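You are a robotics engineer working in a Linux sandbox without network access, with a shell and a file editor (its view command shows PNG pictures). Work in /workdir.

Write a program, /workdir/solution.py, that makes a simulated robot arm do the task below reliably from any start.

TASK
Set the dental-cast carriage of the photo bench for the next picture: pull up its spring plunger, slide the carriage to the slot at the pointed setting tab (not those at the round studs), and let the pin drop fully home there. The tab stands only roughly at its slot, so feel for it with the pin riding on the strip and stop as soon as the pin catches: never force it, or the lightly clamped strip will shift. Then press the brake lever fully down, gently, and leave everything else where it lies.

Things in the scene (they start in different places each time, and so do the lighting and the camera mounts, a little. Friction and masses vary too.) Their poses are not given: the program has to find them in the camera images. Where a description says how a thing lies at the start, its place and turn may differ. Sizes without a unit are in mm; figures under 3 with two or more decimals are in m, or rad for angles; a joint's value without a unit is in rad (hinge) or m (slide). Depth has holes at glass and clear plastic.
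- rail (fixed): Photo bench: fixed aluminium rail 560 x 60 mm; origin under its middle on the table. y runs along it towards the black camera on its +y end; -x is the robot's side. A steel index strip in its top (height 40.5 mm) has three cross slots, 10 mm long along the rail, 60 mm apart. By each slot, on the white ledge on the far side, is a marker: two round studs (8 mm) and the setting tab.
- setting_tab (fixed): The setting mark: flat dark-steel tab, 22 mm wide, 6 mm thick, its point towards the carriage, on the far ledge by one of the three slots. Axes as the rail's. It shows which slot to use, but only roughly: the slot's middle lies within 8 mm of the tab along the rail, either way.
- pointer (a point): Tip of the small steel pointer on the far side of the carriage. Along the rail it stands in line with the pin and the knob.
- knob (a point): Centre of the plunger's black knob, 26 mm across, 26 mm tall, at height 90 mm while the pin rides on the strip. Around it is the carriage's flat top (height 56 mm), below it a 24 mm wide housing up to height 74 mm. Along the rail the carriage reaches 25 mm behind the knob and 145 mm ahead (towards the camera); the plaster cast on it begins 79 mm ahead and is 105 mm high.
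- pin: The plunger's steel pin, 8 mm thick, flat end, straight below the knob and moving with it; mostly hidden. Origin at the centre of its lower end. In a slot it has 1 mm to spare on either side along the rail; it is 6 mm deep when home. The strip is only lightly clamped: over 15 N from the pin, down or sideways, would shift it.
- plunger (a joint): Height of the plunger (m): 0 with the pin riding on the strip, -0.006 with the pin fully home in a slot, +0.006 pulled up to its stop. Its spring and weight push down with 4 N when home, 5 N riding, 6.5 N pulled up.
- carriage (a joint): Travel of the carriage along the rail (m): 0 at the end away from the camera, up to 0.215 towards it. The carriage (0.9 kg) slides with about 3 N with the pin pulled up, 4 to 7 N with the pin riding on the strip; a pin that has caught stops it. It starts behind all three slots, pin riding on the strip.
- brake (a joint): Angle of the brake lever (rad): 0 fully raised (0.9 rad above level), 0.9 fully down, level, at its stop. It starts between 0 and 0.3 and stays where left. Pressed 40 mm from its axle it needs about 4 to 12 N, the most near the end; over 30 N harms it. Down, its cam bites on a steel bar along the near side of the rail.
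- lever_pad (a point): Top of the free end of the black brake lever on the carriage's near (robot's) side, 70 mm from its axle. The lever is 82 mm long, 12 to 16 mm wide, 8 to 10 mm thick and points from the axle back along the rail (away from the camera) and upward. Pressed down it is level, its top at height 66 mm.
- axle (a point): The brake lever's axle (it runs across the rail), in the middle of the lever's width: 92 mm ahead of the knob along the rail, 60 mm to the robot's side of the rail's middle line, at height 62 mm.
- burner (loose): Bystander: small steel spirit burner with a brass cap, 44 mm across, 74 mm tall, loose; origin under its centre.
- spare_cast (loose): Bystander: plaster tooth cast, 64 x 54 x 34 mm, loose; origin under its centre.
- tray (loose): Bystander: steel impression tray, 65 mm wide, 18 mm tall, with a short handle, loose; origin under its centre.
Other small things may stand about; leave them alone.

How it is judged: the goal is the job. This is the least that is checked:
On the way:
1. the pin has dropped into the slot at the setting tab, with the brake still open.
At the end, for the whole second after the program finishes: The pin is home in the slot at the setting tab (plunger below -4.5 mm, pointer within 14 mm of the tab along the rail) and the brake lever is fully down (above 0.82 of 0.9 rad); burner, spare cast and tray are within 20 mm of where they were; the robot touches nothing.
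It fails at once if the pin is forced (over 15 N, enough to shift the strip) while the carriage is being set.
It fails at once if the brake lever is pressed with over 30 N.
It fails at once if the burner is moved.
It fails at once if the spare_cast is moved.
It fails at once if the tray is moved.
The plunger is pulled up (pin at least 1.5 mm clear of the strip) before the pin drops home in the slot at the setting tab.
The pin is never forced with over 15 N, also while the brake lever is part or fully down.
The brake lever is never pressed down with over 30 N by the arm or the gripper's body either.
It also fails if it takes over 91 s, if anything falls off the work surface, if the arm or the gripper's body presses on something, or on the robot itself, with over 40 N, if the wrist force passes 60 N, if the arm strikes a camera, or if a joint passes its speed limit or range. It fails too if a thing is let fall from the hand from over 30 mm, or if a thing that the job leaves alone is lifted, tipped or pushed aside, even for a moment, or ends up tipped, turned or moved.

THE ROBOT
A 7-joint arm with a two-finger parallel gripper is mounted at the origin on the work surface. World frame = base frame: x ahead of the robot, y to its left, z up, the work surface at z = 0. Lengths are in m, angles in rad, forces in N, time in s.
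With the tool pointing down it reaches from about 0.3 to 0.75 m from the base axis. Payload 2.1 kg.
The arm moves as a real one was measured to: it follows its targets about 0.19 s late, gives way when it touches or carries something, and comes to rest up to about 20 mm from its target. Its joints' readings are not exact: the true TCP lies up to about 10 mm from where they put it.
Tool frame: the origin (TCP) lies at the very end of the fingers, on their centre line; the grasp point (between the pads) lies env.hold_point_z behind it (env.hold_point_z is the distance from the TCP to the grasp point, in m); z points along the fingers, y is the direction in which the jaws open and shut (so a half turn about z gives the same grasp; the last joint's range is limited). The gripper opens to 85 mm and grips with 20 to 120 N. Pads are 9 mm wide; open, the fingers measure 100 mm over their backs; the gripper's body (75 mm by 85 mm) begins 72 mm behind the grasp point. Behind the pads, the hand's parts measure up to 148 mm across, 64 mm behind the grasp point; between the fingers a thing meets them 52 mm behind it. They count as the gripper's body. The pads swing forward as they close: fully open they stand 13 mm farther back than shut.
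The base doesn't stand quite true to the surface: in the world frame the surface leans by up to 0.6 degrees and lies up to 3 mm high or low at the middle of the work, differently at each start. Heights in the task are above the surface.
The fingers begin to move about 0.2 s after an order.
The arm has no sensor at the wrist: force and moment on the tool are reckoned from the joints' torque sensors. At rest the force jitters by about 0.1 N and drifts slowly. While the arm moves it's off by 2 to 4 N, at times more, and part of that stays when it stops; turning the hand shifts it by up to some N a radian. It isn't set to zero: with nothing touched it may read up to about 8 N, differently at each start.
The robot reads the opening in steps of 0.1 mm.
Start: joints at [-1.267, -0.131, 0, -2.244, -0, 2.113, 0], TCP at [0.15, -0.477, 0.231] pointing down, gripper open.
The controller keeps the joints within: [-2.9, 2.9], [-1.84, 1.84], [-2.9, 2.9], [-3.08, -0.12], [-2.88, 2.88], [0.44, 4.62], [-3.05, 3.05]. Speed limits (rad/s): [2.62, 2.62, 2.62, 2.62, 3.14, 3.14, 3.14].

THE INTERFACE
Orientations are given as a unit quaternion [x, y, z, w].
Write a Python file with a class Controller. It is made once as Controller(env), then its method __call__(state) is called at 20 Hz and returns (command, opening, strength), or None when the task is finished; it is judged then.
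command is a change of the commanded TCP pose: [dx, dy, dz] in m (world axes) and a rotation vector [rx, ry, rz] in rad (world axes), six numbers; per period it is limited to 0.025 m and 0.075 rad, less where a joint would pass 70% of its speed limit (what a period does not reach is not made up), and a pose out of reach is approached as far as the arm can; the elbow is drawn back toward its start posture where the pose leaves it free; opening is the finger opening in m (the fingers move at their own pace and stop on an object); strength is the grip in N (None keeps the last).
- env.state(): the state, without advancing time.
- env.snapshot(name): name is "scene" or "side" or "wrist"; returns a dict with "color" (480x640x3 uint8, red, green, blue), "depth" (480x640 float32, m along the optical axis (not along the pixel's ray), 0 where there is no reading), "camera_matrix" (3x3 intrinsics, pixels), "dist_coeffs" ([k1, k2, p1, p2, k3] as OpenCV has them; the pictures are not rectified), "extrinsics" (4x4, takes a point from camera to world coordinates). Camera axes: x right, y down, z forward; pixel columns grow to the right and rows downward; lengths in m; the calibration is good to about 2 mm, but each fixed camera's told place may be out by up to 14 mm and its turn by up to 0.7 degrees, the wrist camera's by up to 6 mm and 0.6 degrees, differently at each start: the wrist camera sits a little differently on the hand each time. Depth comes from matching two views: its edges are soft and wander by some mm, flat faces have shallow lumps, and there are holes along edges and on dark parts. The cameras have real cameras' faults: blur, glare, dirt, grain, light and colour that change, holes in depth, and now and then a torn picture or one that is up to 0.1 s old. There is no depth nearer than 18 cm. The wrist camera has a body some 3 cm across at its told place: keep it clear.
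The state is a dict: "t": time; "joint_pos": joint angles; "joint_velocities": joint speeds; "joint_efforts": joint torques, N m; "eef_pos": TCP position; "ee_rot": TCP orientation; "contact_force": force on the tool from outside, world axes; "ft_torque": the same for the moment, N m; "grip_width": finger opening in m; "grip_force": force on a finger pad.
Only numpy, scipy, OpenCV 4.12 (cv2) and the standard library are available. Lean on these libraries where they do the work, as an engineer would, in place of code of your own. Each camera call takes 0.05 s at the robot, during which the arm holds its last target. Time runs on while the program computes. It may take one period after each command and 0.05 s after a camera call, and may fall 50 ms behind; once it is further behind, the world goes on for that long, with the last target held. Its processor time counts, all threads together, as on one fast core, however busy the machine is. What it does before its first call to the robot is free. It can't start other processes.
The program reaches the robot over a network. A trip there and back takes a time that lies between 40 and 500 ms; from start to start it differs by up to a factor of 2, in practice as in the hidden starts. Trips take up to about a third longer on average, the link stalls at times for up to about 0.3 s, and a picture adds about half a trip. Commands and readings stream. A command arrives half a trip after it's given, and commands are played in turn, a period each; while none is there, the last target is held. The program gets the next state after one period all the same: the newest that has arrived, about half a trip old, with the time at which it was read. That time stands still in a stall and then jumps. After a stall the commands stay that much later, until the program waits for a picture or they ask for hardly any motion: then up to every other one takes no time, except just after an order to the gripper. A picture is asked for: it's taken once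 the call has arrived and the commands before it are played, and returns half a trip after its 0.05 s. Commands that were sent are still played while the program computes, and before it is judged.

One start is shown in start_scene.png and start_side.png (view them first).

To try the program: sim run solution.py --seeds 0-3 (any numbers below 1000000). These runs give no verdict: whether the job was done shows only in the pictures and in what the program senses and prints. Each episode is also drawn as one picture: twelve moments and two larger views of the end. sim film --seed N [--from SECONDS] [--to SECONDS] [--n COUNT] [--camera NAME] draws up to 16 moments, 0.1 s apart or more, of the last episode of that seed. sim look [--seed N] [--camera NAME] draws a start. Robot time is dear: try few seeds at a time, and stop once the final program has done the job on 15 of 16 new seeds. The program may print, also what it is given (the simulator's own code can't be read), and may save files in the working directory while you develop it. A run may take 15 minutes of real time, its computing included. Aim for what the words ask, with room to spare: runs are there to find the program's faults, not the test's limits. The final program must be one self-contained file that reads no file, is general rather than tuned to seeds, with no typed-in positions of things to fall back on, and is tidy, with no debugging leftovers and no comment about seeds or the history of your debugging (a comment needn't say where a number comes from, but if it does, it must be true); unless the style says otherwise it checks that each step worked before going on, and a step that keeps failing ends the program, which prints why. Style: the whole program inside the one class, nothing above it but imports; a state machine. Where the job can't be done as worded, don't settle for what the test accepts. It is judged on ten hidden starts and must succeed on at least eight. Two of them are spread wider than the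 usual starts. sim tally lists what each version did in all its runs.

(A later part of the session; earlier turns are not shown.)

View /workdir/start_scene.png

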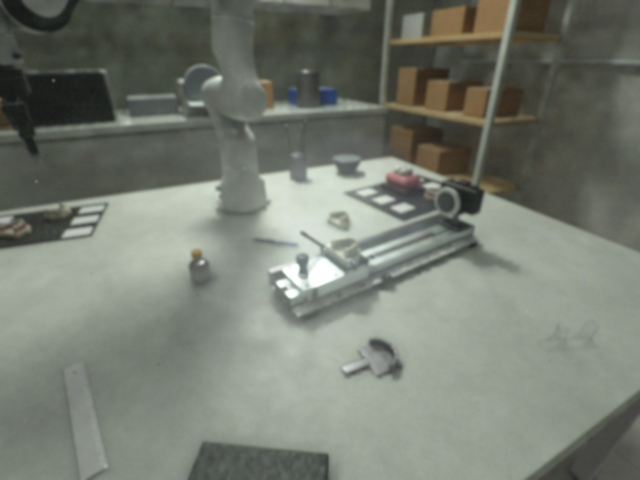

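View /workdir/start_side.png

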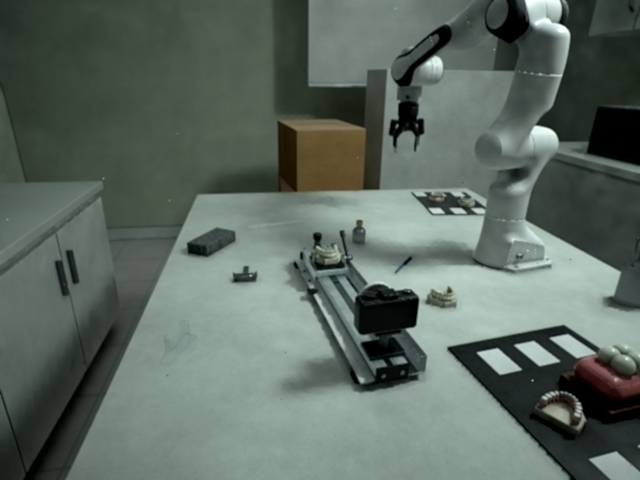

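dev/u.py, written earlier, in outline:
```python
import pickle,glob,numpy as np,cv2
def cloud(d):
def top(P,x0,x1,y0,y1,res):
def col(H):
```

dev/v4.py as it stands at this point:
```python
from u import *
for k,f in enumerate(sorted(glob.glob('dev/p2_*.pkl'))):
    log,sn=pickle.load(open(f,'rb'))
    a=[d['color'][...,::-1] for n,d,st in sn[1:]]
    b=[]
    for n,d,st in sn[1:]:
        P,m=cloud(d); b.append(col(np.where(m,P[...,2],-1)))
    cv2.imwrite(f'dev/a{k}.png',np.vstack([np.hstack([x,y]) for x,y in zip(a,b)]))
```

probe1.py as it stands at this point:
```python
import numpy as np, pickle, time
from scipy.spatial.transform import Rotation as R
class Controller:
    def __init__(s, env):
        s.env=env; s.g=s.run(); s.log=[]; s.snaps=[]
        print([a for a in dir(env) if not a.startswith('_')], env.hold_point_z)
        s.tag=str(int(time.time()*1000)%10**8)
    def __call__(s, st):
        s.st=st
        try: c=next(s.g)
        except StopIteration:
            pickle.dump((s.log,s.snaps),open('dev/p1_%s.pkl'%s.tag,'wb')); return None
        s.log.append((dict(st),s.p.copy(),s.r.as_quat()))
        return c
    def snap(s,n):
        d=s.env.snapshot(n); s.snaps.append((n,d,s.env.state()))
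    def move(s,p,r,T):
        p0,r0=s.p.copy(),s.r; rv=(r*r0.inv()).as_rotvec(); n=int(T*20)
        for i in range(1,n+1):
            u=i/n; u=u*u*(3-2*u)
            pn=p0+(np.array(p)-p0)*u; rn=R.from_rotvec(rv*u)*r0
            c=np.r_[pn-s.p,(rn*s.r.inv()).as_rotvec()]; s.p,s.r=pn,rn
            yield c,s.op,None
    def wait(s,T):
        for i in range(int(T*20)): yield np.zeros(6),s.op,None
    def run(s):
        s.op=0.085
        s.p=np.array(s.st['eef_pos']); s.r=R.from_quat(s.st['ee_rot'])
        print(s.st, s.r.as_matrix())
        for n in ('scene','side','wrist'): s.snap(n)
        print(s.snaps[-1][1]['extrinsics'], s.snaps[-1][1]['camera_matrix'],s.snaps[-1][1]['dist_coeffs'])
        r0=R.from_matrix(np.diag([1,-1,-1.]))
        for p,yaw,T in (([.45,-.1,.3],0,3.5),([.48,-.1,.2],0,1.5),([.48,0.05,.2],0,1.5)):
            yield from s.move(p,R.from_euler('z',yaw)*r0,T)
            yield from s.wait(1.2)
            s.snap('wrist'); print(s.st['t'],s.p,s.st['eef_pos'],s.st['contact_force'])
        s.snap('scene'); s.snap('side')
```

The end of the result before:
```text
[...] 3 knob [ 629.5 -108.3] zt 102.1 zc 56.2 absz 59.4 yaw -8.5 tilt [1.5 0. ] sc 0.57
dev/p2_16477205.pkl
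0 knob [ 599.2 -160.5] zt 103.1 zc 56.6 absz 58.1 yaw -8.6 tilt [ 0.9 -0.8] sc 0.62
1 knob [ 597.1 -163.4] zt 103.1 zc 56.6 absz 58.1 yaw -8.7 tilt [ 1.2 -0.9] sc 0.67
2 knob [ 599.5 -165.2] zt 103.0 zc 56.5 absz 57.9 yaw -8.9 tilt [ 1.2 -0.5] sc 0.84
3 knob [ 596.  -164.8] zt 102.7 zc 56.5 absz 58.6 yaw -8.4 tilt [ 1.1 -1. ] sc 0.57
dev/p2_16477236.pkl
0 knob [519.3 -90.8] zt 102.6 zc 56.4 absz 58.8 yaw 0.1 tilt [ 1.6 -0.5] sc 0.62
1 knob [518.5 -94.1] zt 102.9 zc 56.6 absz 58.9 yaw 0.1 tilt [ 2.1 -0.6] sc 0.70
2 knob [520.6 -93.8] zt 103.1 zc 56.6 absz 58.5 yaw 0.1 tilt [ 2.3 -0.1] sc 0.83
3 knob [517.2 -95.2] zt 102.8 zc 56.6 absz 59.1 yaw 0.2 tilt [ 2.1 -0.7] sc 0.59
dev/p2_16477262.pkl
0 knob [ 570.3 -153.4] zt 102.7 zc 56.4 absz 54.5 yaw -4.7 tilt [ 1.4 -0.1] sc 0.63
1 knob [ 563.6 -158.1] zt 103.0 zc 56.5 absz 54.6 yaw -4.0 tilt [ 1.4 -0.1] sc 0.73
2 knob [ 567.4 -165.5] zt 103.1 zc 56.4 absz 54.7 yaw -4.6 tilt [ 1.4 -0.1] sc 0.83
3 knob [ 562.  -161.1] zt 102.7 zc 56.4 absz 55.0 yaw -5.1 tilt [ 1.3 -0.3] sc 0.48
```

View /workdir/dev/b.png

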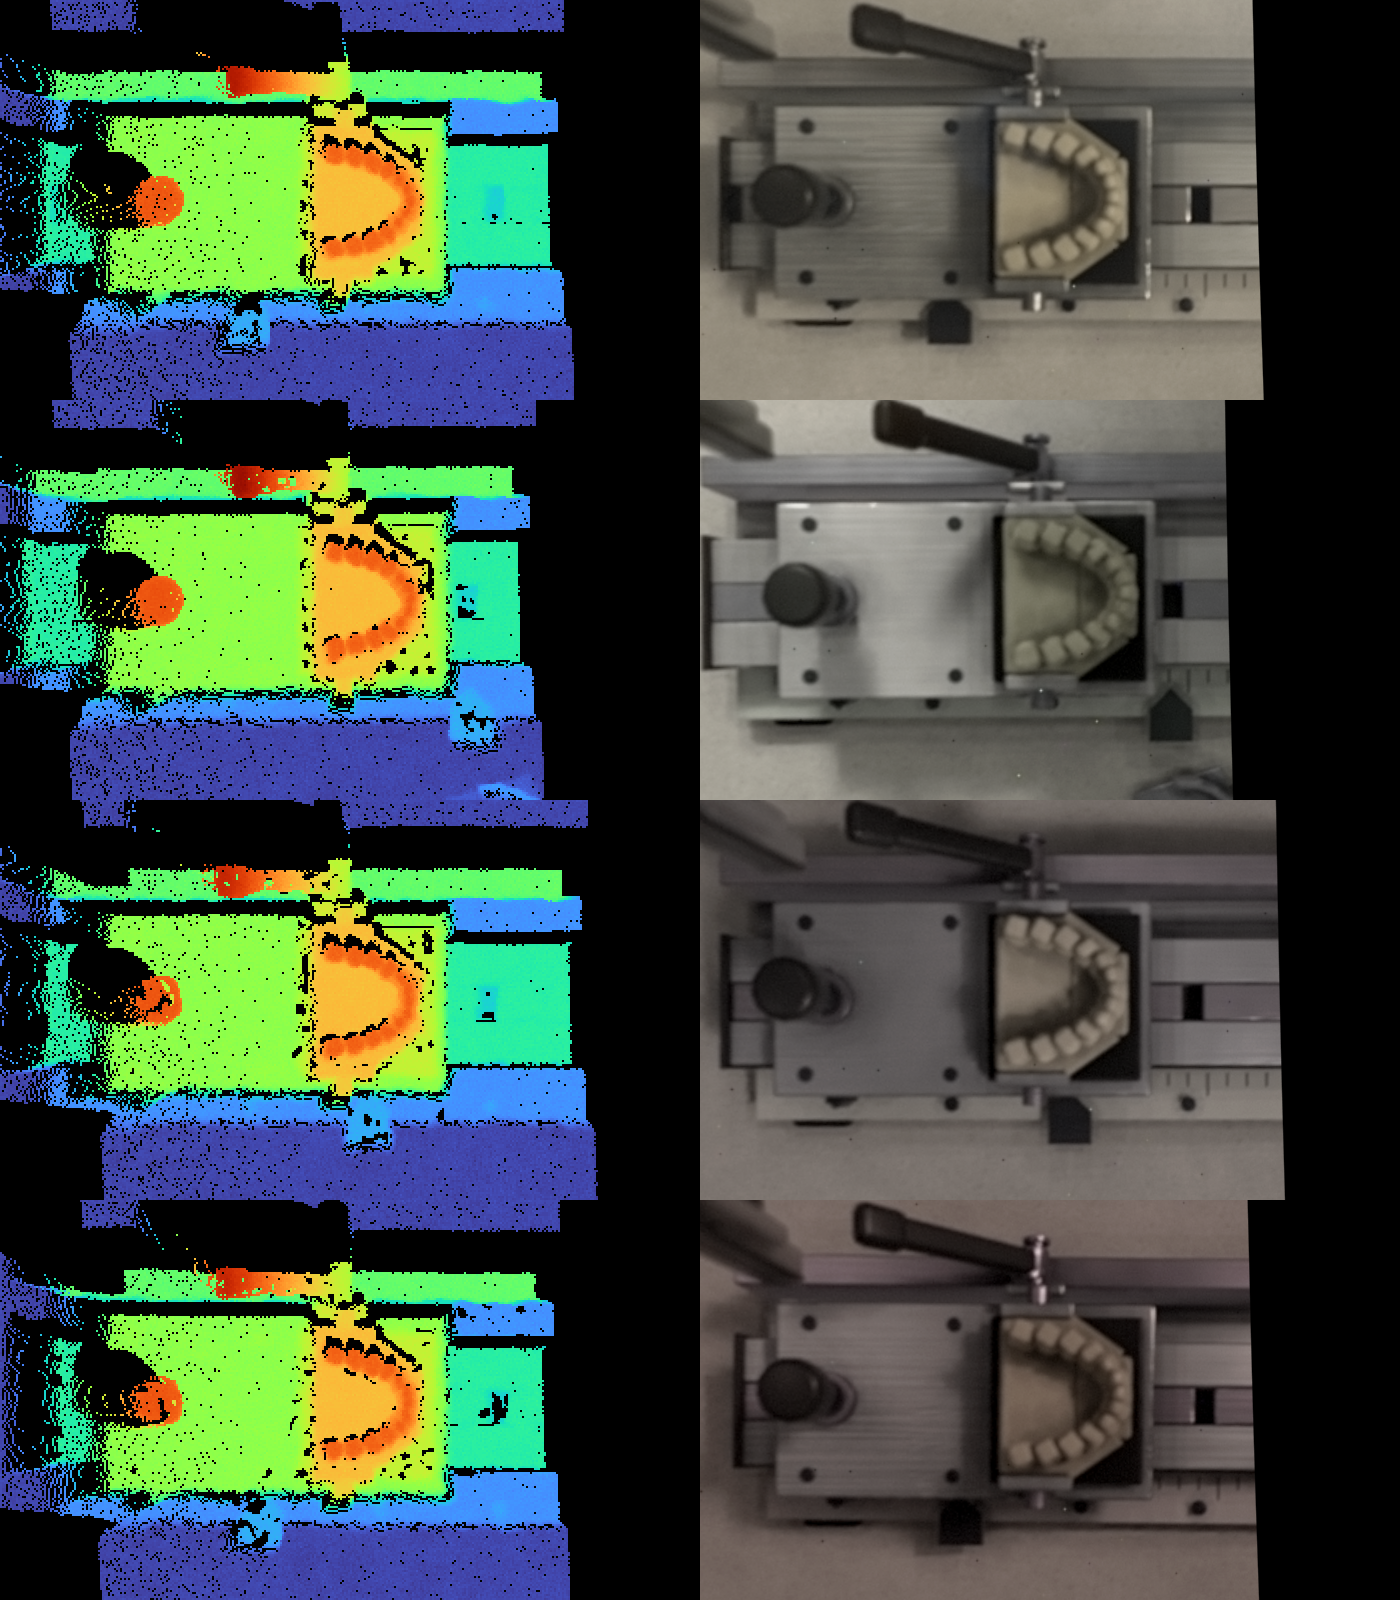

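```bash
cd /workdir; cat > solution.py <<'E'
from collections import deque
from types import SimpleNamespace

import cv2
import numpy as np
from scipy.spatial import ConvexHull
from scipy.spatial.transform import Rotation


class Controller:
    """Sets the photo bench's carriage at the setting tab and closes its brake.

    A state machine: each state is a generator that yields one robot command per period
    and returns the name of the next state.

    Bench coordinates are (across, along, height): across the rail away from the robot,
    along it towards the photo camera, and above the table.
    """

    class Failed(Exception):
        """A step could not be done; the text says why."""

    DT = 0.05
    MAX_VISITS = 3

    # Bench geometry (m, rad).
    RAIL_TOP = 0.040
    PLATE_TOP = 0.056
    PLATE_REAR = 0.025
    KNOB_TOP = 0.103
    KNOB_WIDTH = 0.026
    PIN_DROP = 0.006
    TAB_TOP = 0.021
    TAB_WIDTH = 0.022
    TAB_BAND = (0.056, 0.070)
    TAB_SLACK = 0.008
    AXLE = np.array([-0.060, 0.092, 0.062])
    LEVER_HALF_THICKNESS = 0.004
    FINGER_THICKNESS = 0.0075

    def __init__(self, env):
        self.env = env
        self.state = env.state()
        self.target = np.array(self.state["eef_pos"])
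        self.target_rot = Rotation.from_quat(self.state["ee_rot"])
        self.goal = self.target.copy()
        self.opening, self.strength = 0.085, 40.0
        self.forces = deque(maxlen=4)
        self.rays = {}
        self.mount_error = np.zeros(2)
        self.states = {
            "survey": self.survey, "inspect": self.inspect, "locate": self.locate,
            "grasp": self.grasp, "pull": self.pull, "slide": self.slide, "lower": self.lower,
            "get_behind": self.get_behind, "feel": self.feel, "check_pin": self.check_pin,
            "press": self.press, "check_brake": self.check_brake,
        }
        self.machine = self.run()

    def __call__(self, state):
        self.state = state
        self.forces.append(np.array(state["contact_force"]))
        return next(self.machine, None)

    def run(self):
        name, visits = "survey", dict.fromkeys(self.states, 0)
        try:
            while name != "done":
                visits[name] += 1
                if visits[name] > self.MAX_VISITS:
                    raise self.Failed("it keeps failing")
                self.say(name)
                name = yield from self.states[name]()
            self.say("done: the pin is home at the tab and the brake is down")
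        except self.Failed as why:
            self.say(f"giving up in '{name}': {why}")

    def say(self, text):
        print(f"[{self.state['t']:5.1f} s] {text}")

    # ------------------------------------------------------------------ states

    def survey(self):
        """Find the rail roughly with a fixed camera."""
        for camera in ("scene", "side"):
            found = self.find_rail(self.env.snapshot(camera), camera)
            if found:
                self.set_bench(*found)
                return "inspect"
        yield from self.wait(0.2)
        return "survey"

    def inspect(self):
        """Look straight down on the far ledge, the hand turned across the rail."""
        yield from self.move([0.075, 0.10, 0.20], 0.25, turn=-np.pi / 2)
        for shift in (0.0, 0.02, -0.02):
            view = yield from self.look()
            tab = self.find_tab(view) if view else None
            if tab is not None:
                self.first_view = view
                self.tab_ahead = tab
                self.set_bench(np.r_[view.knob, view.table], view.yaw)
                self.say(f"tab {tab * 1e3:.1f} mm ahead of the knob")
                return "locate"
            yield from self.move([0.075, 0.10 + shift, 0.21], 0.1, turn=-np.pi / 2)
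        raise self.Failed("cannot see the knob and the setting tab")

    def locate(self):
        """See the knob again a quarter turn later: its seeming shift is the camera's mount error."""
        self.opening = 0.085
        yield from self.move([0.015, 0.0, 0.165], 0.15)
        view = yield from self.look()
        if not view:
            return "locate"
        first = self.first_view
        error = np.linalg.solve(view.hand - first.hand, view.knob - first.knob)
        if np.linalg.norm(error) > 0.016:
            self.say("the two views of the knob disagree")
            return "inspect"
        self.mount_error = error
        self.set_bench(np.r_[view.knob - view.hand @ error, view.table], (view.yaw + first.yaw) / 2)
        self.say(f"mount {error*1e3} yaw {np.degrees([first.yaw, view.yaw])}")
        self.carriage = 0.0
        return "grasp"

    def grasp(self):
        """Take the knob between the pads, jaws along the rail."""
        self.opening = 0.052
        yield from self.move([0, self.carriage, self.KNOB_TOP + 0.015], 0.1)
        yield from self.settle(0.002)
        yield from self.move([0, self.carriage, self.KNOB_TOP - 0.020], 0.05)
        yield from self.settle(0.0012)
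        self.zero = self.force()
        self.opening = 0.0
        yield from self.wait_for_fingers()
        self.say(f"width {self.state['grip_width']}")
        if abs(self.state["grip_width"] - self.KNOB_WIDTH) > 0.004:
            raise self.Failed("missed the knob")
        return "pull"

    def pull(self):
        """Raise the plunger against its stop."""
        self.riding_height = self.position()[2]
        for _ in range(100):
            if (self.zero - self.force())[2] > 11.0:
                break
            yield self.nudge([0, 0, 0.008 * self.DT])
        yield from self.wait(0.6)
        self.say(f"rise {self.position()[2] - self.riding_height}")
        return "slide"

    def slide(self):
        """Carry the carriage, pin up, to just short of where the slot can be."""
        stop = self.tab_ahead - self.TAB_SLACK - 0.007
        for _ in range(300):
            left = stop - self.position()[1]
            if left < 0.002:
                break
            yield self.nudge([0, np.clip(left * 0.9, 0.004, 0.04) * self.DT, 0])
        yield from self.wait(0.5)
        return "lower"

    def lower(self):
        """Let the pin down on the strip and let go of the knob."""
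        for _ in range(100):
            if self.position()[2] < self.riding_height + 0.003 or (self.zero - self.force())[2] < 3.0:
                break
            yield self.nudge([0, 0, -0.008 * self.DT])
        yield from self.wait(0.3)
        self.carriage = self.position()[1]
        self.opening = 0.052
        yield from self.wait_for_fingers()
        self.goal = self.world(self.position())
        yield from self.move([0, self.carriage, self.KNOB_TOP + 0.02], 0.08)
        return "get_behind"

    def get_behind(self):
        """Stand the shut fingers just above the rail behind the carriage."""
        along = self.carriage - self.PLATE_REAR - self.FINGER_THICKNESS - 0.010
        self.opening = 0.0
        yield from self.move([0.021, along, self.KNOB_TOP + 0.015], 0.1)
        yield from self.move([0.021, along, self.RAIL_TOP + 0.014], 0.08)
        yield from self.settle(0.002)
        self.zero = self.force()
        for _ in range(100):
            if (self.force() - self.zero)[2] > 4.0:
                break
            yield self.nudge([0, 0, -0.008 * self.DT])
        touch = self.position()[2]
        self.say(f"touch {touch}")
        self.origin[2] += touch - self.RAIL_TOP
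        self.goal = self.world([0.021, along, self.RAIL_TOP + 0.007])
        yield from self.settle(0.0015)
        return "feel"

    def feel(self):
        """Push the carriage slowly, pin riding on the strip, until the pin catches."""
        self.zero = self.force()
        for _ in range(400):
            if (self.zero - self.force())[1] > 11.0:
                break
            here = self.position()
            if here[1] + self.PLATE_REAR + self.FINGER_THICKNESS > self.tab_ahead + self.TAB_SLACK + 0.006:
                break
            yield self.nudge([0, 0.004 * self.DT, 0.8 * self.DT * (self.RAIL_TOP + 0.007 - here[2])])
        here = self.position()
        self.carriage = here[1] + self.PLATE_REAR + self.FINGER_THICKNESS
        self.goal = self.target.copy()
        yield from self.move(here + [0, -0.008, 0.003], 0.06)
        yield from self.move([here[0], here[1] - 0.008, self.KNOB_TOP + 0.02], 0.12)
        return "check_pin"

    def check_pin(self):
        self.opening = 0.085
        yield from self.move([0.0, self.carriage + 0.02, 0.17], 0.12)
        view = yield from self.look()
        self.say(f"knob {self.bench(np.r_[view.knob, 0])} felt {self.carriage} h {view.knob_height} table {view.table} {self.origin[2]}")
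        self.carriage = self.bench(np.r_[view.knob, 0])[1]
        self.lever = self.find_lever(view)
        self.say(f"lever {self.lever}")
        if view.knob_height > self.KNOB_TOP - self.PIN_DROP / 2:
            raise self.Failed("not home")
        return "press"

    def press(self):
        """Follow the lever's arc down with the shut fingertips."""
        self.opening = 0.0
        start = self.on_lever(self.lever)
        yield from self.move([start[0], start[1], 0.15], 0.12)
        yield from self.move(start + [0, 0, 0.012], 0.08)
        yield from self.settle(0.002)
        self.zero = self.force()
        for _ in range(300):
            if (self.force() - self.zero)[2] > 16.0:
                break
            here = self.position()
            slope = np.arcsin(np.clip((here[2] - 0.066) / 0.064, 0, np.sin(self.lever)))
            speed = 0.018 if here[2] > 0.075 else 0.008
            feed = -speed * np.tan(slope) if slope < self.lever - 1e-3 else 0
            error = self.on_lever(slope) - here
            yield self.nudge(np.array([0.8 * error[0], feed + 0.8 * error[1], -speed]) * self.DT)
        self.say(f"pressed to {self.position()}")
        self.goal = self.target.copy()
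        here = self.position()
        yield from self.move([here[0], here[1], 0.13], 0.1)
        return "check_brake"

    def check_brake(self):
        self.opening = 0.085
        yield from self.move([0.0, self.carriage + 0.02, 0.17], 0.12)
        view = yield from self.look()
        self.say(f"knob {self.bench(np.r_[view.knob, 0])} h {view.knob_height} lever {self.find_lever(view)}")
        return "done"

    # ------------------------------------------------------------------ frames and sensing

    def set_bench(self, origin, yaw):
        self.origin = np.array(origin, float)
        self.axes = Rotation.from_euler("z", yaw)

    def world(self, point):
        return self.origin + self.axes.apply(point)

    def bench(self, point):
        return self.axes.inv().apply(point - self.origin)

    def position(self):
        return self.bench(np.array(self.state["eef_pos"]))

    def force(self):
        return self.axes.inv().apply(np.mean(self.forces, axis=0))

    def on_lever(self, slope):
        """Where the TCP is when the fingertips' rear edge rests on the lever near its end."""
        c, s = np.cos(slope), np.sin(slope)
        edge = 0.064 * np.array([0, -c, s]) + self.LEVER_HALF_THICKNESS * np.array([0, s, c])
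        return self.AXLE + edge + [0, self.carriage + self.FINGER_THICKNESS, 0]

    # ------------------------------------------------------------------ motion

    def command(self, shift=(0, 0, 0), turn=(0, 0, 0)):
        self.target = self.target + shift
        self.target_rot = Rotation.from_rotvec(turn) * self.target_rot
        return np.r_[shift, turn], self.opening, self.strength

    def nudge(self, shift):
        return self.command(self.axes.apply(shift))

    def wait(self, seconds):
        for _ in range(round(seconds / self.DT)):
            yield self.command()

    def wait_for_fingers(self):
        yield from self.wait(0.5)
        before = self.state["grip_width"]
        for _ in range(8):
            yield from self.wait(0.25)
            if abs(self.state["grip_width"] - before) < 0.0003:
                return
            before = self.state["grip_width"]

    def move(self, point, speed, turn=0.0):
        """Smooth straight move to a bench point, the hand pointing down."""
        self.goal = self.world(point)
        rot = self.axes * Rotation.from_euler("xz", [np.pi, turn])
        shift, swing = self.goal - self.target, (rot * self.target_rot.inv()).as_rotvec()
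        seconds = max(np.linalg.norm(shift) / speed, np.linalg.norm(swing) / 0.9, 0.3)
        u = np.linspace(0, 1, int(seconds / self.DT) + 2)
        for share in np.diff(u * u * (3 - 2 * u)):
            yield self.command(shift * share, swing * share)

    def settle(self, tolerance):
        """Work off the arm's resting error at the goal."""
        yield from self.wait(0.5)
        for _ in range(60):
            error = self.goal - self.state["eef_pos"]
            if np.abs(error).max() < tolerance:
                break
            yield self.command(np.clip(1.2 * error, -0.01, 0.01) * self.DT)
        yield from self.wait(0.2)

    # ------------------------------------------------------------------ vision

    def cloud(self, shot, camera):
        """World point of every pixel; NaN where there is no depth."""
        if camera not in self.rays:
            rows, cols = shot["depth"].shape
            pixels = np.dstack(np.meshgrid(np.arange(cols), np.arange(rows))).astype(np.float32)
            flat = cv2.undistortPoints(pixels.reshape(-1, 1, 2), shot["camera_matrix"], np.array(shot["dist_coeffs"]))
            self.rays[camera] = np.dstack([flat.reshape(rows, cols, 2), np.ones((rows, cols))])
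        depth = np.where(shot["depth"] > 0, shot["depth"], np.nan)
        pose = shot["extrinsics"]
        return (self.rays[camera] * depth[..., None]) @ pose[:3, :3].T + pose[:3, 3]

    @staticmethod
    def fit_table(points, tolerances):
        """Coefficients of the plane z = a x + b y + c that most of the points lie on."""
        terms = np.c_[points[:, :2], np.ones(len(points))]
        off = points[:, 2] - np.percentile(points[:, 2], 40)
        for tolerance in tolerances:
            near = np.abs(off) < tolerance
            plane = np.linalg.lstsq(terms[near], points[near, 2], rcond=None)[0]
            off = points[:, 2] - terms @ plane
        return plane

    def find_rail(self, shot, camera):
        """Rear end and heading of the long raised thing within the arm's reach."""
        cell, corner = 0.01, np.array([0.2, -0.6])
        points = self.cloud(shot, camera)[::2, ::2].reshape(-1, 3)
        points = points[np.all((points > [*corner, -0.06]) & (points < [0.9, 0.6, 0.2]), axis=1)]
        if len(points) < 1000:
            return None
        plane = self.fit_table(points, (0.02, 0.01, 0.006))
        raised = points[points[:, 2] - points[:, :2] @ plane[:2] - plane[2] > 0.025]
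        grid = np.zeros((71, 121), np.uint8)
        grid[tuple(((raised[:, :2] - corner) / cell).astype(int).T)] = 1
        for operation in (cv2.MORPH_CLOSE, cv2.MORPH_OPEN):
            grid = cv2.morphologyEx(grid, operation, np.ones((3, 3)))
        count, labels, stats, _ = cv2.connectedComponentsWithStats(grid)
        if count < 2:
            return None
        cells = (np.argwhere(labels == 1 + np.argmax(stats[1:, cv2.CC_STAT_AREA])) + 0.5) * cell + corner
        middle = cells.mean(axis=0)
        along = np.linalg.svd(cells - middle, full_matrices=False)[2][0]
        along *= np.sign(along[1])
        reach = (cells - middle) @ along
        if not 0.48 < np.ptp(reach) < 0.70:
            return None
        return np.r_[middle + along * reach.min(), 0.0], np.arctan2(-along[0], along[1])

    def look(self):
        """Let the arm come to rest and measure the carriage with the wrist camera."""
        yield from self.wait(0.6)
        for _ in range(3):
            shot = self.env.snapshot("wrist")
            view = self.measure(shot, self.env.state())
            yield self.command()
            if view:
                return view
        return None

    def measure(self, shot, state):
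        """Level a wrist picture on the table and find the knob and the rail's heading in it."""
        points = self.cloud(shot, "wrist")
        valid = np.isfinite(points[..., 2])
        if valid.sum() < 20000:
            return None
        tcp = np.array(state["eef_pos"])
        hand = Rotation.from_quat(state["ee_rot"]).as_matrix()[:2, :2]
        a, b, c = self.fit_table(points[valid][::11], (0.015, 0.008, 0.004, 0.003))
        normal = np.array([-a, -b, 1.0]) / np.linalg.norm([a, b, 1.0])
        table = tcp[2] - normal @ (tcp - [0, 0, c])
        level = np.eye(4)
        level[:3, :3] = Rotation.align_vectors([[0, 0, 1]], [normal])[0].as_matrix()
        level[:3, 3] = tcp - level[:3, :3] @ tcp - np.r_[hand @ self.mount_error, table]
        points = points @ level[:3, :3].T + level[:3, 3]
        raised = points[points[..., 2] > 0.028]
        knob = self.find_knob(raised)
        if knob is None:
            return None
        return SimpleNamespace(shot=shot, pose=level @ shot["extrinsics"], heights=points[..., 2], raised=raised,
                               hand=hand, table=table, knob=knob[0], knob_height=knob[1],
                               yaw=self.find_heading(raised, knob[0]))

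    def find_knob(self, raised):
        """Centre and height of the knob's top: a high disc with the flat plate all round it."""
        if len(raised) < 2000:
            return None
        cell, corner = 0.002, raised[:, :2].min(axis=0)
        index = ((raised[:, :2] - corner) / cell).astype(int)
        grid = np.zeros(index.max(axis=0) + 1)
        np.maximum.at(grid, tuple(index.T), raised[:, 2])
        radius = np.hypot(*np.mgrid[-13:14, -13:14]) * cell
        disc, ring = radius < 0.012, (radius > 0.017) & (radius < 0.025)

        def share(mask, kernel):
            return cv2.filter2D(mask.astype(float), -1, kernel / kernel.sum(), borderType=cv2.BORDER_CONSTANT)

        score = share(np.abs(grid - self.KNOB_TOP + 0.003) < 0.012, disc) * (
            share(np.abs(grid - self.PLATE_TOP) < 0.007, ring) - 2 * share(grid > 0.075, ring))
        if score.max() < 0.12:
            return None
        centre = (np.array(np.unravel_index(score.argmax(), score.shape)) + 0.5) * cell + corner
        distance = np.linalg.norm(raised[:, :2] - centre, axis=1)
        top = np.median(raised[(distance < 0.011) & (raised[:, 2] > 0.085), 2])
        plate = np.median(raised[(distance < 0.04) & (np.abs(raised[:, 2] - self.PLATE_TOP) < 0.007), 2])
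        face = raised[(distance < 0.019) & (np.abs(raised[:, 2] - top) < 0.003), :2]
        if len(face) < 60:
            return None
        outline = cv2.moments(cv2.convexHull(((face - centre) * 1e3).astype(np.float32)))
        if not 300 < outline["m00"] < 750:
            return None
        centre += np.array([outline["m10"], outline["m01"]]) / outline["m00"] / 1e3
        return centre, top - plate + self.PLATE_TOP

    def find_heading(self, raised, knob):
        """The heading at which the edges of rail, brake bar and carriage line up most sharply."""
        points = raised[raised[:, 2] < 0.062][::2]
        rough = self.axes.as_rotvec()[2]

        def sharpness(yaw):
            across = (points[:, :2] - knob) @ [np.cos(yaw), np.sin(yaw)]
            counts = np.histogram(across, 680, (-0.10, 0.07))[0].astype(float)
            return np.sum(np.diff(cv2.GaussianBlur(counts, (1, 0), 0, sigmaY=4).ravel()) ** 2)

        rough = max(rough + np.radians(np.arange(-10, 10.1, 0.5)), key=sharpness)
        return max(rough + np.radians(np.arange(-0.5, 0.51, 0.1)), key=sharpness)

    def find_tab(self, view):
        """Distance from the knob to the tab: a dark, raised patch of its width on the far ledge."""
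        step = 0.0005
        along = np.arange(-0.01, 0.24, step)
        grid = np.dstack(np.meshgrid(along, np.arange(*self.TAB_BAND, 0.001))[::-1])
        spots = np.dstack([grid, np.full(grid.shape[:2], self.TAB_TOP)]).reshape(-1, 3)
        spots = Rotation.from_euler("z", view.yaw).apply(spots) + np.r_[view.knob, 0]
        spots = (spots - view.pose[:3, 3]) @ view.pose[:3, :3]
        pixels = cv2.projectPoints(spots, np.zeros(3), np.zeros(3), view.shot["camera_matrix"],
                                   np.array(view.shot["dist_coeffs"]))[0].reshape(grid.shape).astype(np.float32)
        grey = cv2.cvtColor(view.shot["color"], cv2.COLOR_RGB2GRAY)
        grey = cv2.remap(grey, pixels, None, cv2.INTER_LINEAR, borderMode=cv2.BORDER_REPLICATE).mean(axis=0)
        heights = cv2.remap(view.heights.astype(np.float32), pixels, None, cv2.INTER_NEAREST)
        dark = 1 - grey / max(np.median(grey), 1.0)
        high = np.where(np.isnan(heights), 0.5, np.abs(heights - self.TAB_TOP) < 0.004).mean(axis=0)
        width, flank = round(self.TAB_WIDTH / step), round(0.006 / step)
        kernel = np.r_[np.full(flank, -0.5 / flank), np.full(width + 1, 1 / (width + 1)), np.full(flank, -0.5 / flank)]
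        score = np.convolve(dark + high, kernel, "valid")
        along = along[len(kernel) // 2:][:len(score)]
        best = score.argmax()
        rival = score[np.abs(along - along[best]) > self.TAB_WIDTH].max()
        self.say(f"tab score {score[best]:.2f} rival {rival:.2f} dark {np.convolve(dark, kernel, 'valid')[best]:.2f}")
        return along[best] if score[best] > max(0.45, 1.6 * rival) else None

    def find_lever(self, view):
        """The lever's slope above level, from the points on its top."""
        points = Rotation.from_euler("z", -view.yaw).apply(view.raised - np.r_[view.knob, 0]) - self.AXLE
        radius = np.hypot(points[:, 1], points[:, 2])
        on_top = ((np.abs(points[:, 0]) < 0.005) & (points[:, 1] < 0) & (points[:, 2] > -0.003)
                  & (radius > 0.025) & (radius < 0.070))
        if on_top.sum() < 30:
            return None
        slopes = np.arctan2(points[on_top, 2], -points[on_top, 1]) - self.LEVER_HALF_THICKNESS / radius[on_top]
        return np.median(slopes)
E
cat > dev/mk.sh <<'E'
#!/bin/bash
# solution + logging wrapper
cd /workdir
{ sed 's/^class Controller:/class Base:/' solution.py; cat <<'X'

import pickle, time
class Env:
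    def __init__(s, env): s.e=env; s.snaps=[]; s.hold_point_z=env.hold_point_z
    def state(s): return s.e.state()
    def snapshot(s,n):
        d=s.e.snapshot(n); s.snaps.append((n,d,s.e.state())); return d
class Controller(Base):
    def __init__(s, env):
        s.log=[]; s.said=[]; s.tag='%d_%d'%(time.time()%10**6,time.time_ns()%1000003)
        super().__init__(Env(env))
    def say(s,t): s.said.append((s.state['t'],t)); super().say(t)
    def __call__(s, st):
        try: c=super().__call__(st)
        except Exception:
            import traceback; traceback.print_exc(); print(traceback.format_exc()); c=None
        s.log.append((dict(st),s.target.copy(),s.target_rot.as_quat(),s.origin.copy() if hasattr(s,'origin') else np.zeros(3),s.axes.as_quat() if hasattr(s,'axes') else np.array([0,0,0,1.])))
        if c is None or st['t']>89.5 and not hasattr(s,'dumped'):
            s.dumped=1; pickle.dump((s.log,s.env.snaps,s.said),open('dev/r_%s.pkl'%s.tag,'wb')); print('log',s.tag)
        return c
X
} > devrun.py
E
chmod +x dev/mk.sh; dev/mk.sh
cat > dev/t1.py <<'E'
import sys; sys.path.insert(0,'.')
from u import *
import time
from solution import Controller
np.set_printoptions(precision=1,suppress=True)
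for f in sorted(glob.glob('dev/p2_*.pkl')):
    log,sn=pickle.load(open(f,'rb'))
    class E: state=lambda s=None: sn[0][2]
    c=Controller(E); c.set_bench(*c.find_rail(sn[0][1],'scene'))
    for n,d,st in sn[1:]:
        t=time.time(); v=c.measure(d,st); t=time.time()-t
        print(v.knob*1e3,'%.1f %.2f'%(v.knob_height*1e3,np.degrees(v.yaw)),c.find_tab(v),c.find_lever(v),'%.2f'%t)
E
python3 dev/t1.py
```

```text
[  0.3 s] tab score 1.11 rival 0.02 dark 0.39
[ 626.8 -109.1] 101.9 -8.49 0.04500000000000005 0.7443295838418177 0.13
[  0.3 s] tab score 1.04 rival 0.13 dark 0.47
[ 628.8 -105.6] 101.9 -8.69 0.04600000000000005 0.7621683893191379 0.08
[  0.3 s] tab score 1.05 rival 0.12 dark 0.25
[ 626.4 -103.2] 101.7 -8.69 0.04600000000000005 0.7595580971165121 0.08
[  0.3 s] tab score 0.48 rival 0.42 dark 0.35
[ 629.2 -108.3] 101.9 -8.59 None 0.7810983710569559 0.07
[  0.3 s] tab score 1.18 rival 0.03 dark 0.45
[ 597.8 -160. ] 102.1 -8.44 0.15700000000000014 0.8185647492500967 0.11
[  0.3 s] tab score 1.11 rival 0.16 dark 0.47
[ 595.8 -162.4] 102.2 -8.14 0.15700000000000014 0.8509072444250888 0.09
[  0.3 s] tab score 1.01 rival 0.24 dark 0.36
[ 597.7 -164. ] 102.2 -8.44 0.15700000000000014 0.8330044207084535 0.08
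[  0.3 s] tab score 0.40 rival 0.29 dark 0.40
[ 596.3 -163.7] 102.1 -8.24 None 0.83879922354147 0.07
[  0.3 s] tab score 1.25 rival 0.02 dark 0.52
[516.6 -91.3] 102.2 0.08 0.10600000000000011 0.6640733311134561 0.11
[  0.3 s] tab score 0.57 rival 0.04 dark 0.34
[515.4 -92.9] 102.0 0.08 0.10750000000000011 0.6888210725199166 0.09
[  0.3 s] tab score 1.09 rival 0.19 dark 0.36
[516.9 -93.6] 102.3 0.18 0.10650000000000011 0.684886403229858 0.07
[  0.3 s] tab score 0.42 rival 0.26 dark 0.34
[516.6 -94.8] 102.1 0.18 None 0.6936416549104121 0.08
[  0.4 s] tab score 1.22 rival 0.06 dark 0.46
[ 568.1 -154.2] 102.1 -5.02 0.05150000000000005 0.6749871125044554 0.11
[  0.4 s] tab score 1.00 rival 0.17 dark 0.44
[ 561.7 -158.2] 102.2 -5.32 0.05200000000000005 0.6928866099035378 0.08
[  0.4 s] tab score 0.93 rival 0.11 dark 0.29
[ 565.8 -165. ] 102.3 -6.12 0.053500000000000054 0.6761526050054683 0.07
[  0.4 s] tab score 0.43 rival 0.36 dark 0.43
[ 562.5 -160.6] 102.1 -5.22 None 0.6919636166365736 0.07
```

```bash
cd /workdir; sim run devrun.py --seeds 2-3
cat > dev/pl.py <<'E'
from u import *
import sys
from scipy.spatial.transform import Rotation as R
log,sn,said=pickle.load(open(glob.glob('dev/r_*%s*.pkl'%sys.argv[1])[0],'rb'))
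t0,t1=float(sys.argv[2]),float(sys.argv[3])
o=[l for l in log if l[0]['t']<=t1][-1][3]; A=R.from_quat(log[-1][4]).inv()
L=[l for l in log if t0<=l[0]['t']<=t1]; t=[l[0]['t'] for l in L]
P=A.apply([l[0]['eef_pos']-o for l in L])*1e3; T=A.apply([l[1]-o for l in L])*1e3; F=A.apply([l[0]['contact_force'] for l in L])
rot=np.degrees(A.apply([(R.from_quat(l[0]['ee_rot'])*R.from_quat(l[2]).inv()).as_rotvec() for l in L]))
plot([('x',t,np.c_[P[:,0],T[:,0]]),('y',t,np.c_[P[:,1],T[:,1]]),('z',t,np.c_[P[:,2],T[:,2]]),('cmd-pos',t,np.clip(T-P,-25,25)),('F',t,F-F[0]),('rot',t,rot),('grip',t,[l[0]['grip_width']*1e3 for l in L])],'dev/b.png',h=190)
E
```

```text
seed 2: ran (69.05 s, 0.23 s of it while the program computed)
  peaks (forces smoothed over 0.04 s; joint_speed as a share of its limit): {'wrist_N': 17.68, 'joint_speed': 0.43}
  printed:
    [  0.0 s] survey
    [  0.0 s] inspect
    [  4.0 s] tab score 1.14 rival 0.03 dark 0.32
    [  4.0 s] tab 45.5 mm ahead of the knob
    [  4.0 s] locate
    [  7.0 s] mount [2.25139533 0.62693227] yaw [-8.49039194 -8.69039194]
    [  7.0 s] grasp
    [ 14.5 s] width 0.023108
    [ 14.5 s] pull
    [ 19.8 s] rise 0.006549087996640959
    [ 19.8 s] slide
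    [ 22.6 s] lower
    [ 28.3 s] get_behind
    [ 34.8 s] touch 0.0410254495396357
    [ 38.5 s] feel
    [ 55.3 s] check_pin
    [ 57.2 s] knob [-0.00208739  0.0519986  -0.00390148] felt 0.052352478360783154 h 0.09596740857934499 table 0.003672880899148828 0.0039014761399820894
    [ 57.2 s] lever 0.7647260194812344
    [ 57.2 s] press
    [ 64.9 s] pressed to [-0.05855517  0.08587648  0.06474231]
    [ 65.8 s] check_brake
    [ 67.5 s] knob [-0.00253805  0.04938687 -0.00390148] h 0.09613433804036187 lever -0.021751699244081144
    [ 67.5 s] done: the pin is home at the tab and the brake is down
    log 216779_358895
seed 3: ran (69.42 s, 0.19 s of it while the program computed)
  peaks (forces smoothed over 0.04 s; joint_speed as a share of its limit): {'wrist_N': 19.46, 'joint_speed': 0.44}
  printed:
    [  0.0 s] survey
    [  0.0 s] inspect
    [  3.8 s] tab score 1.23 rival 0.03 dark 0.50
    [  3.8 s] tab 105.5 mm ahead of the knob
    [  3.8 s] locate
    [  6.6 s] mount [-2.04815377  2.03047265] yaw [0.18351428 0.18351428]
    [  6.6 s] grasp
    [ 15.2 s] width 0.023108
    [ 15.2 s] pull
    [ 20.4 s] rise 0.006449034777574678
    [ 20.4 s] slide
    [ 24.3 s] lower
    [ 29.6 s] get_behind
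    [ 35.6 s] touch 0.039331047689624574
    [ 39.3 s] feel
    [ 54.1 s] check_pin
    [ 55.9 s] knob [-0.0029983   0.10904699 -0.00183673] felt 0.10881855796433171 h 0.09590884799257998 table 0.002914489614852439 0.0018367295349960497
    [ 55.9 s] lever 0.6946196768966015
    [ 55.9 s] press
    [ 65.1 s] pressed to [-0.05690666  0.14421855  0.06366675]
    [ 66.0 s] check_brake
    [ 67.9 s] knob [-0.0023429   0.1067156  -0.00183673] h 0.09613557880797158 lever -0.019339155178710973
    [ 67.9 s] done: the pin is home at the tab and the brake is down
    log 216780_381806
seed 2 drawn, picture: /workdir/pics/film_8_2.png
seed 3 drawn, picture: /workdir/pics/film_8_3.png
2 run
```

```bash
cd /workdir; python3 dev/pl.py 358895 9 30; cp dev/b.png dev/b1.png; python3 dev/pl.py 358895 30 67
```

View /workdir/dev/b1.png

View /workdir/dev/b.png

View /workdir/pics/film_8_2.png

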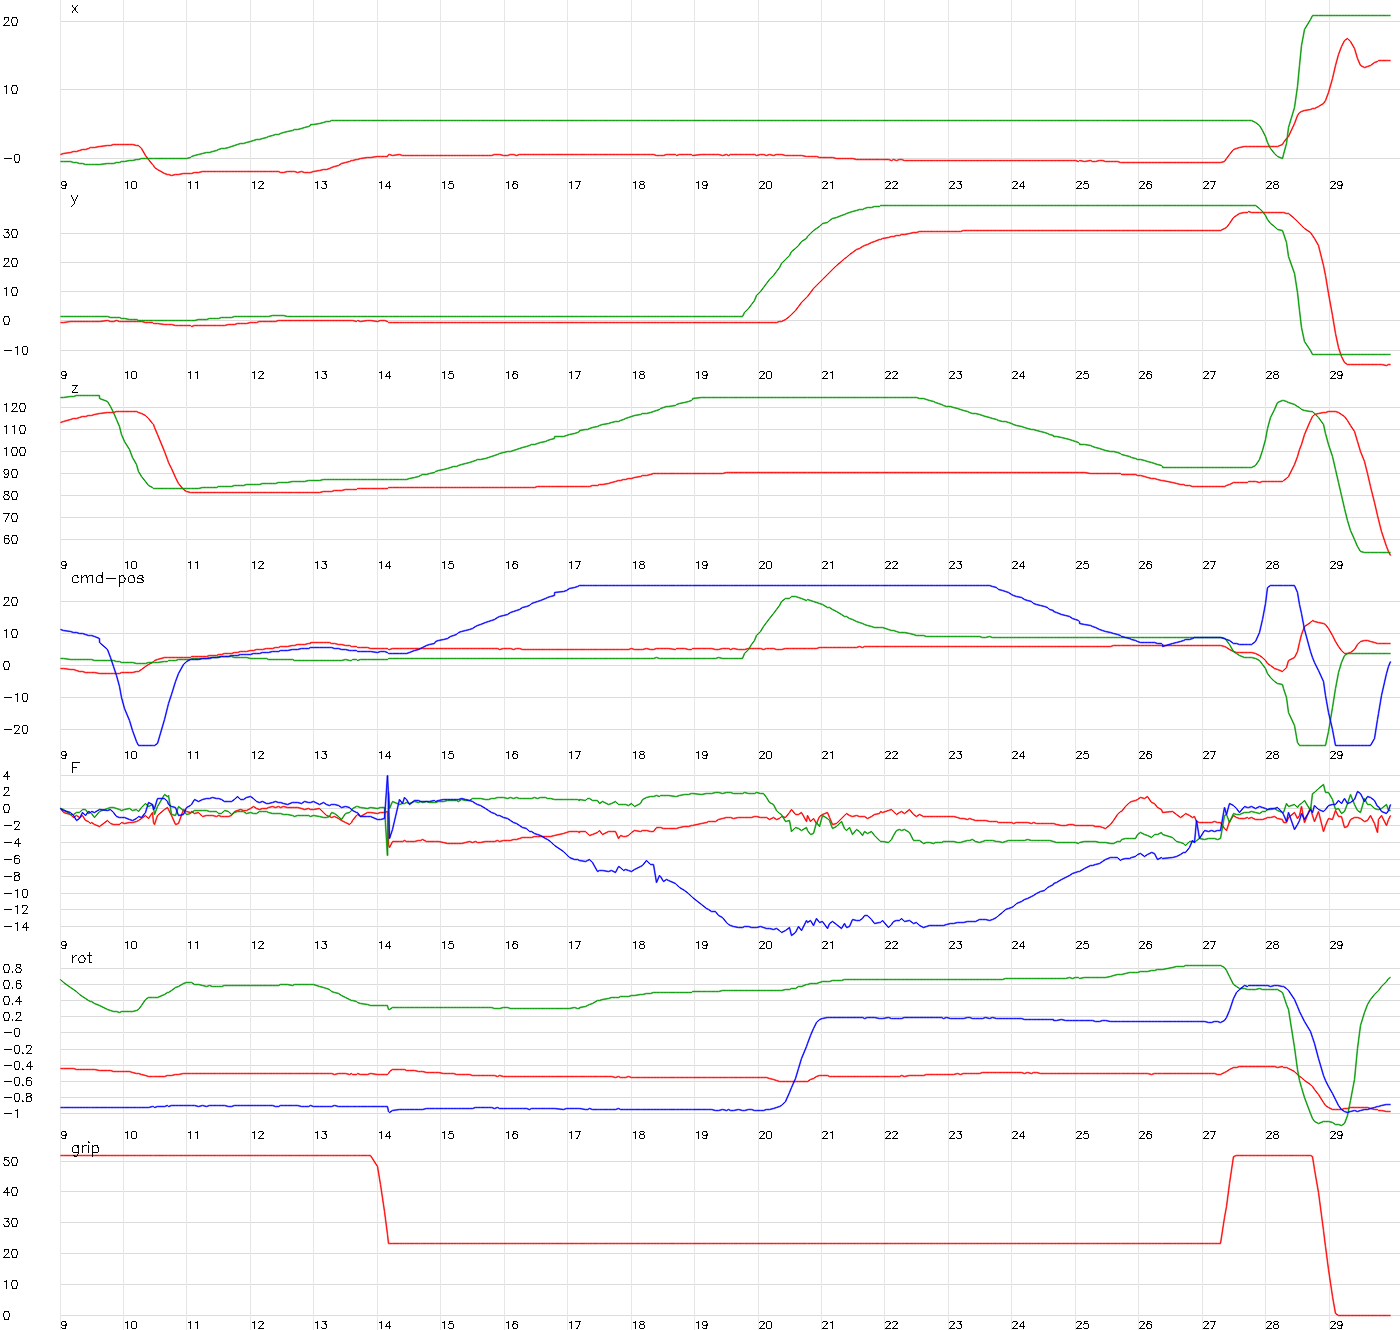

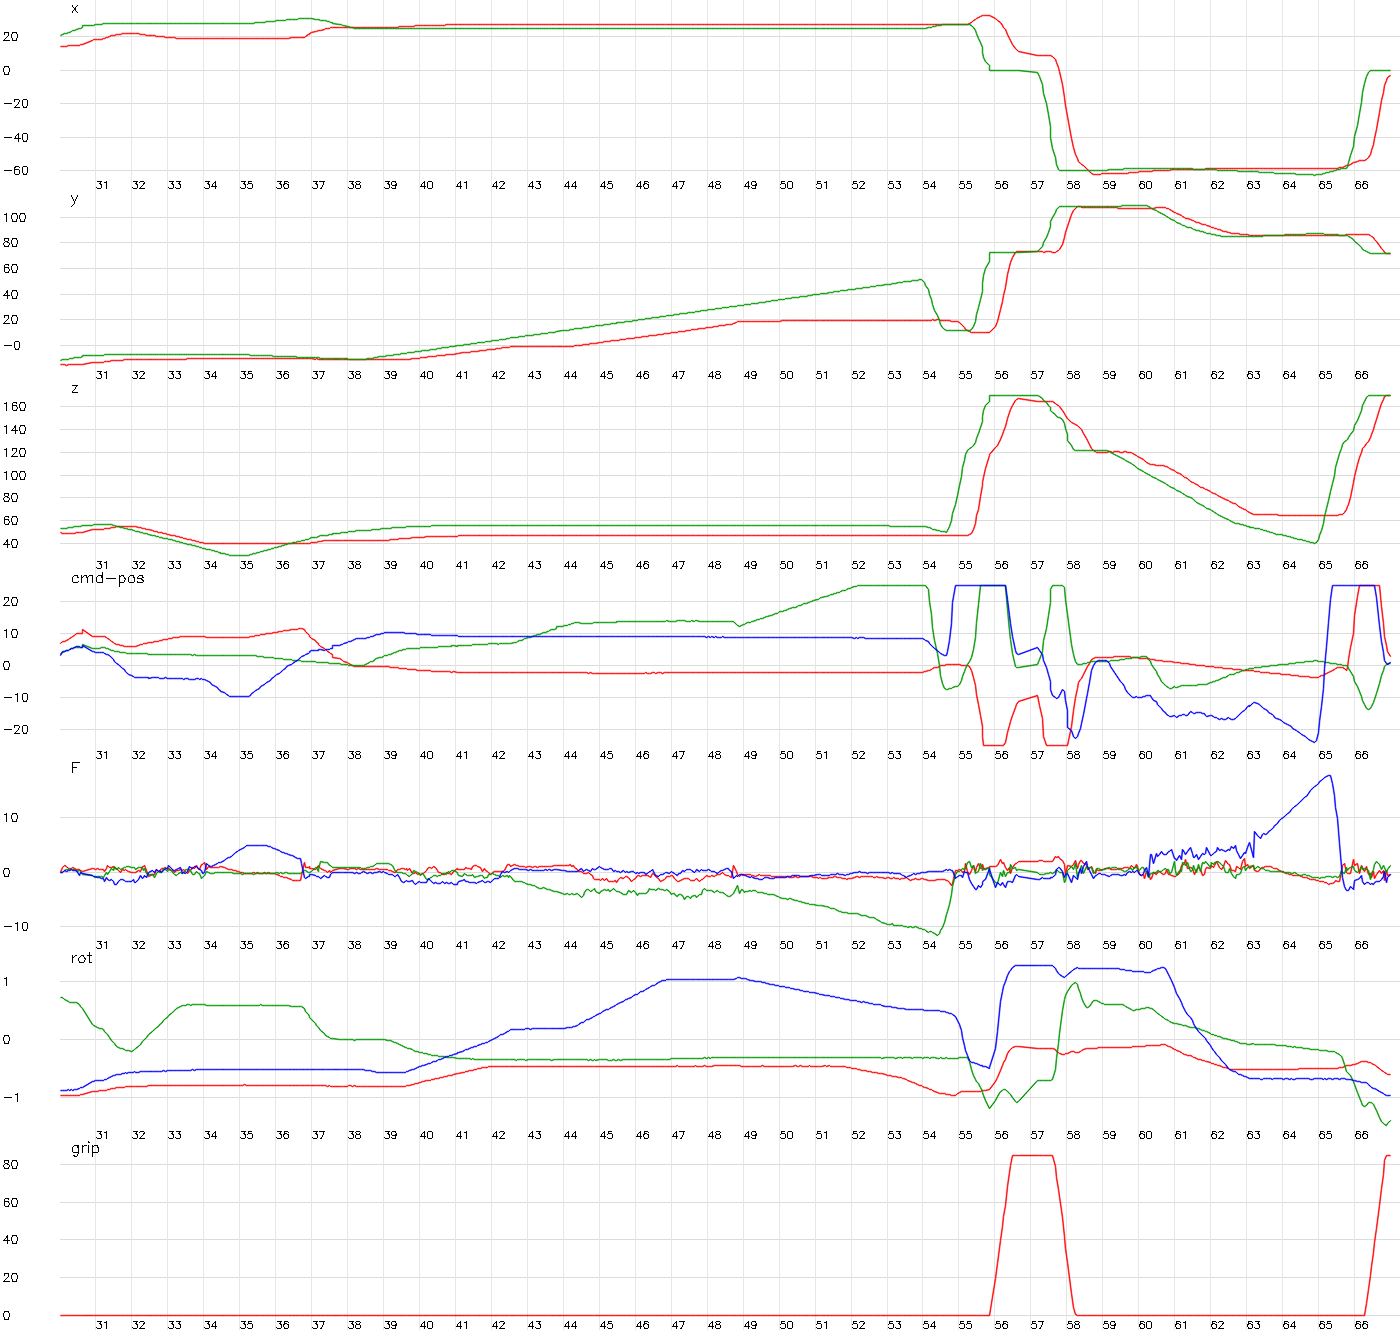

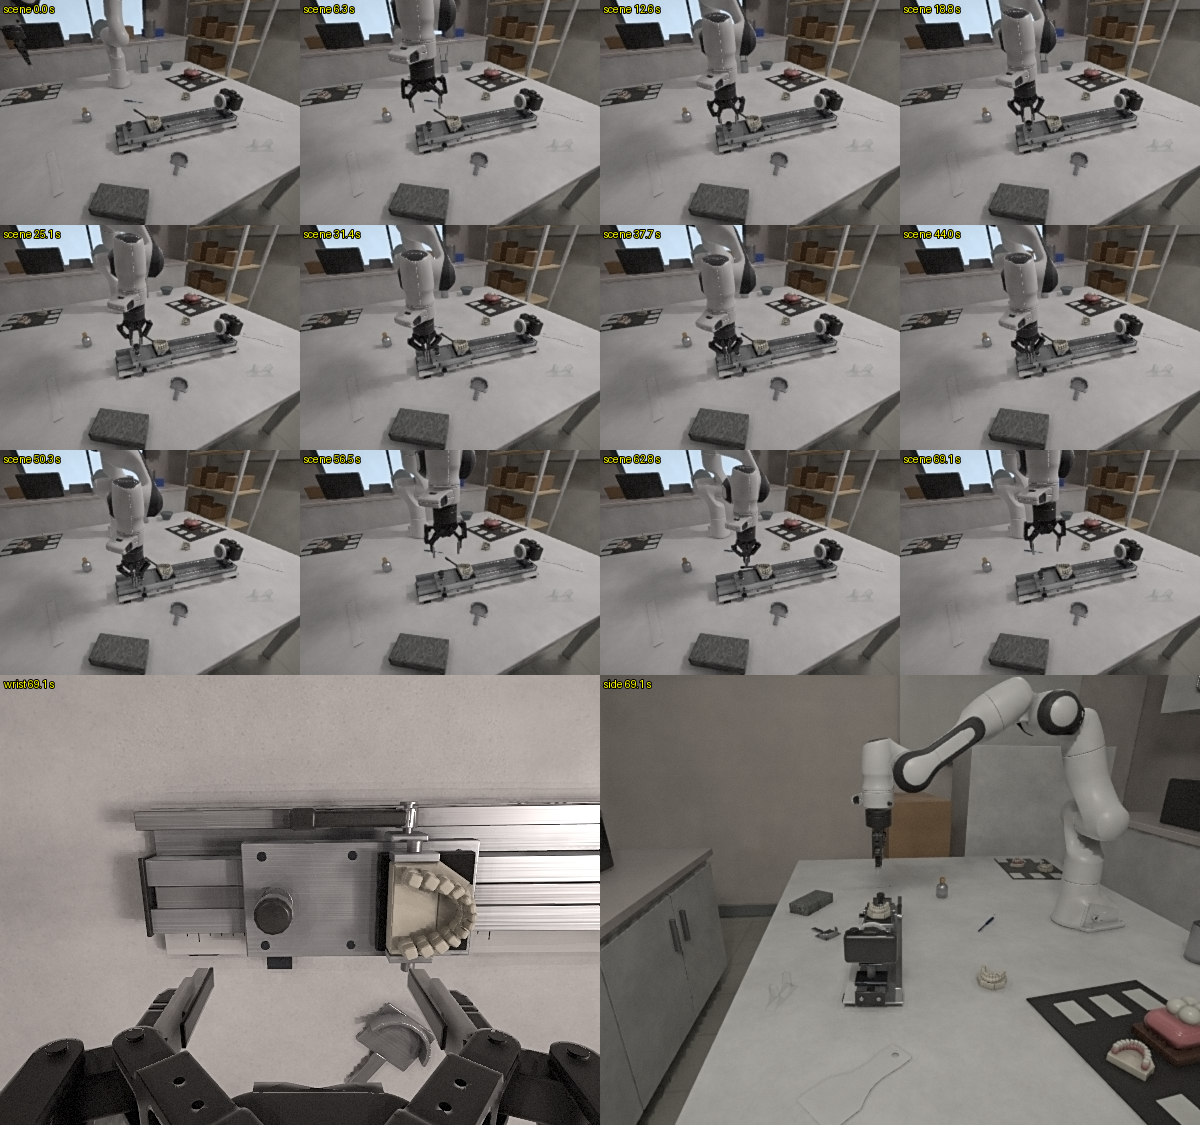

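```bash
cd /workdir; sim film --seed 3 --from 14 --to 65 --n 12 --camera wrist
```

```text
picture: /workdir/pics/part_0_3.png
```

View /workdir/pics/part_0_3.png

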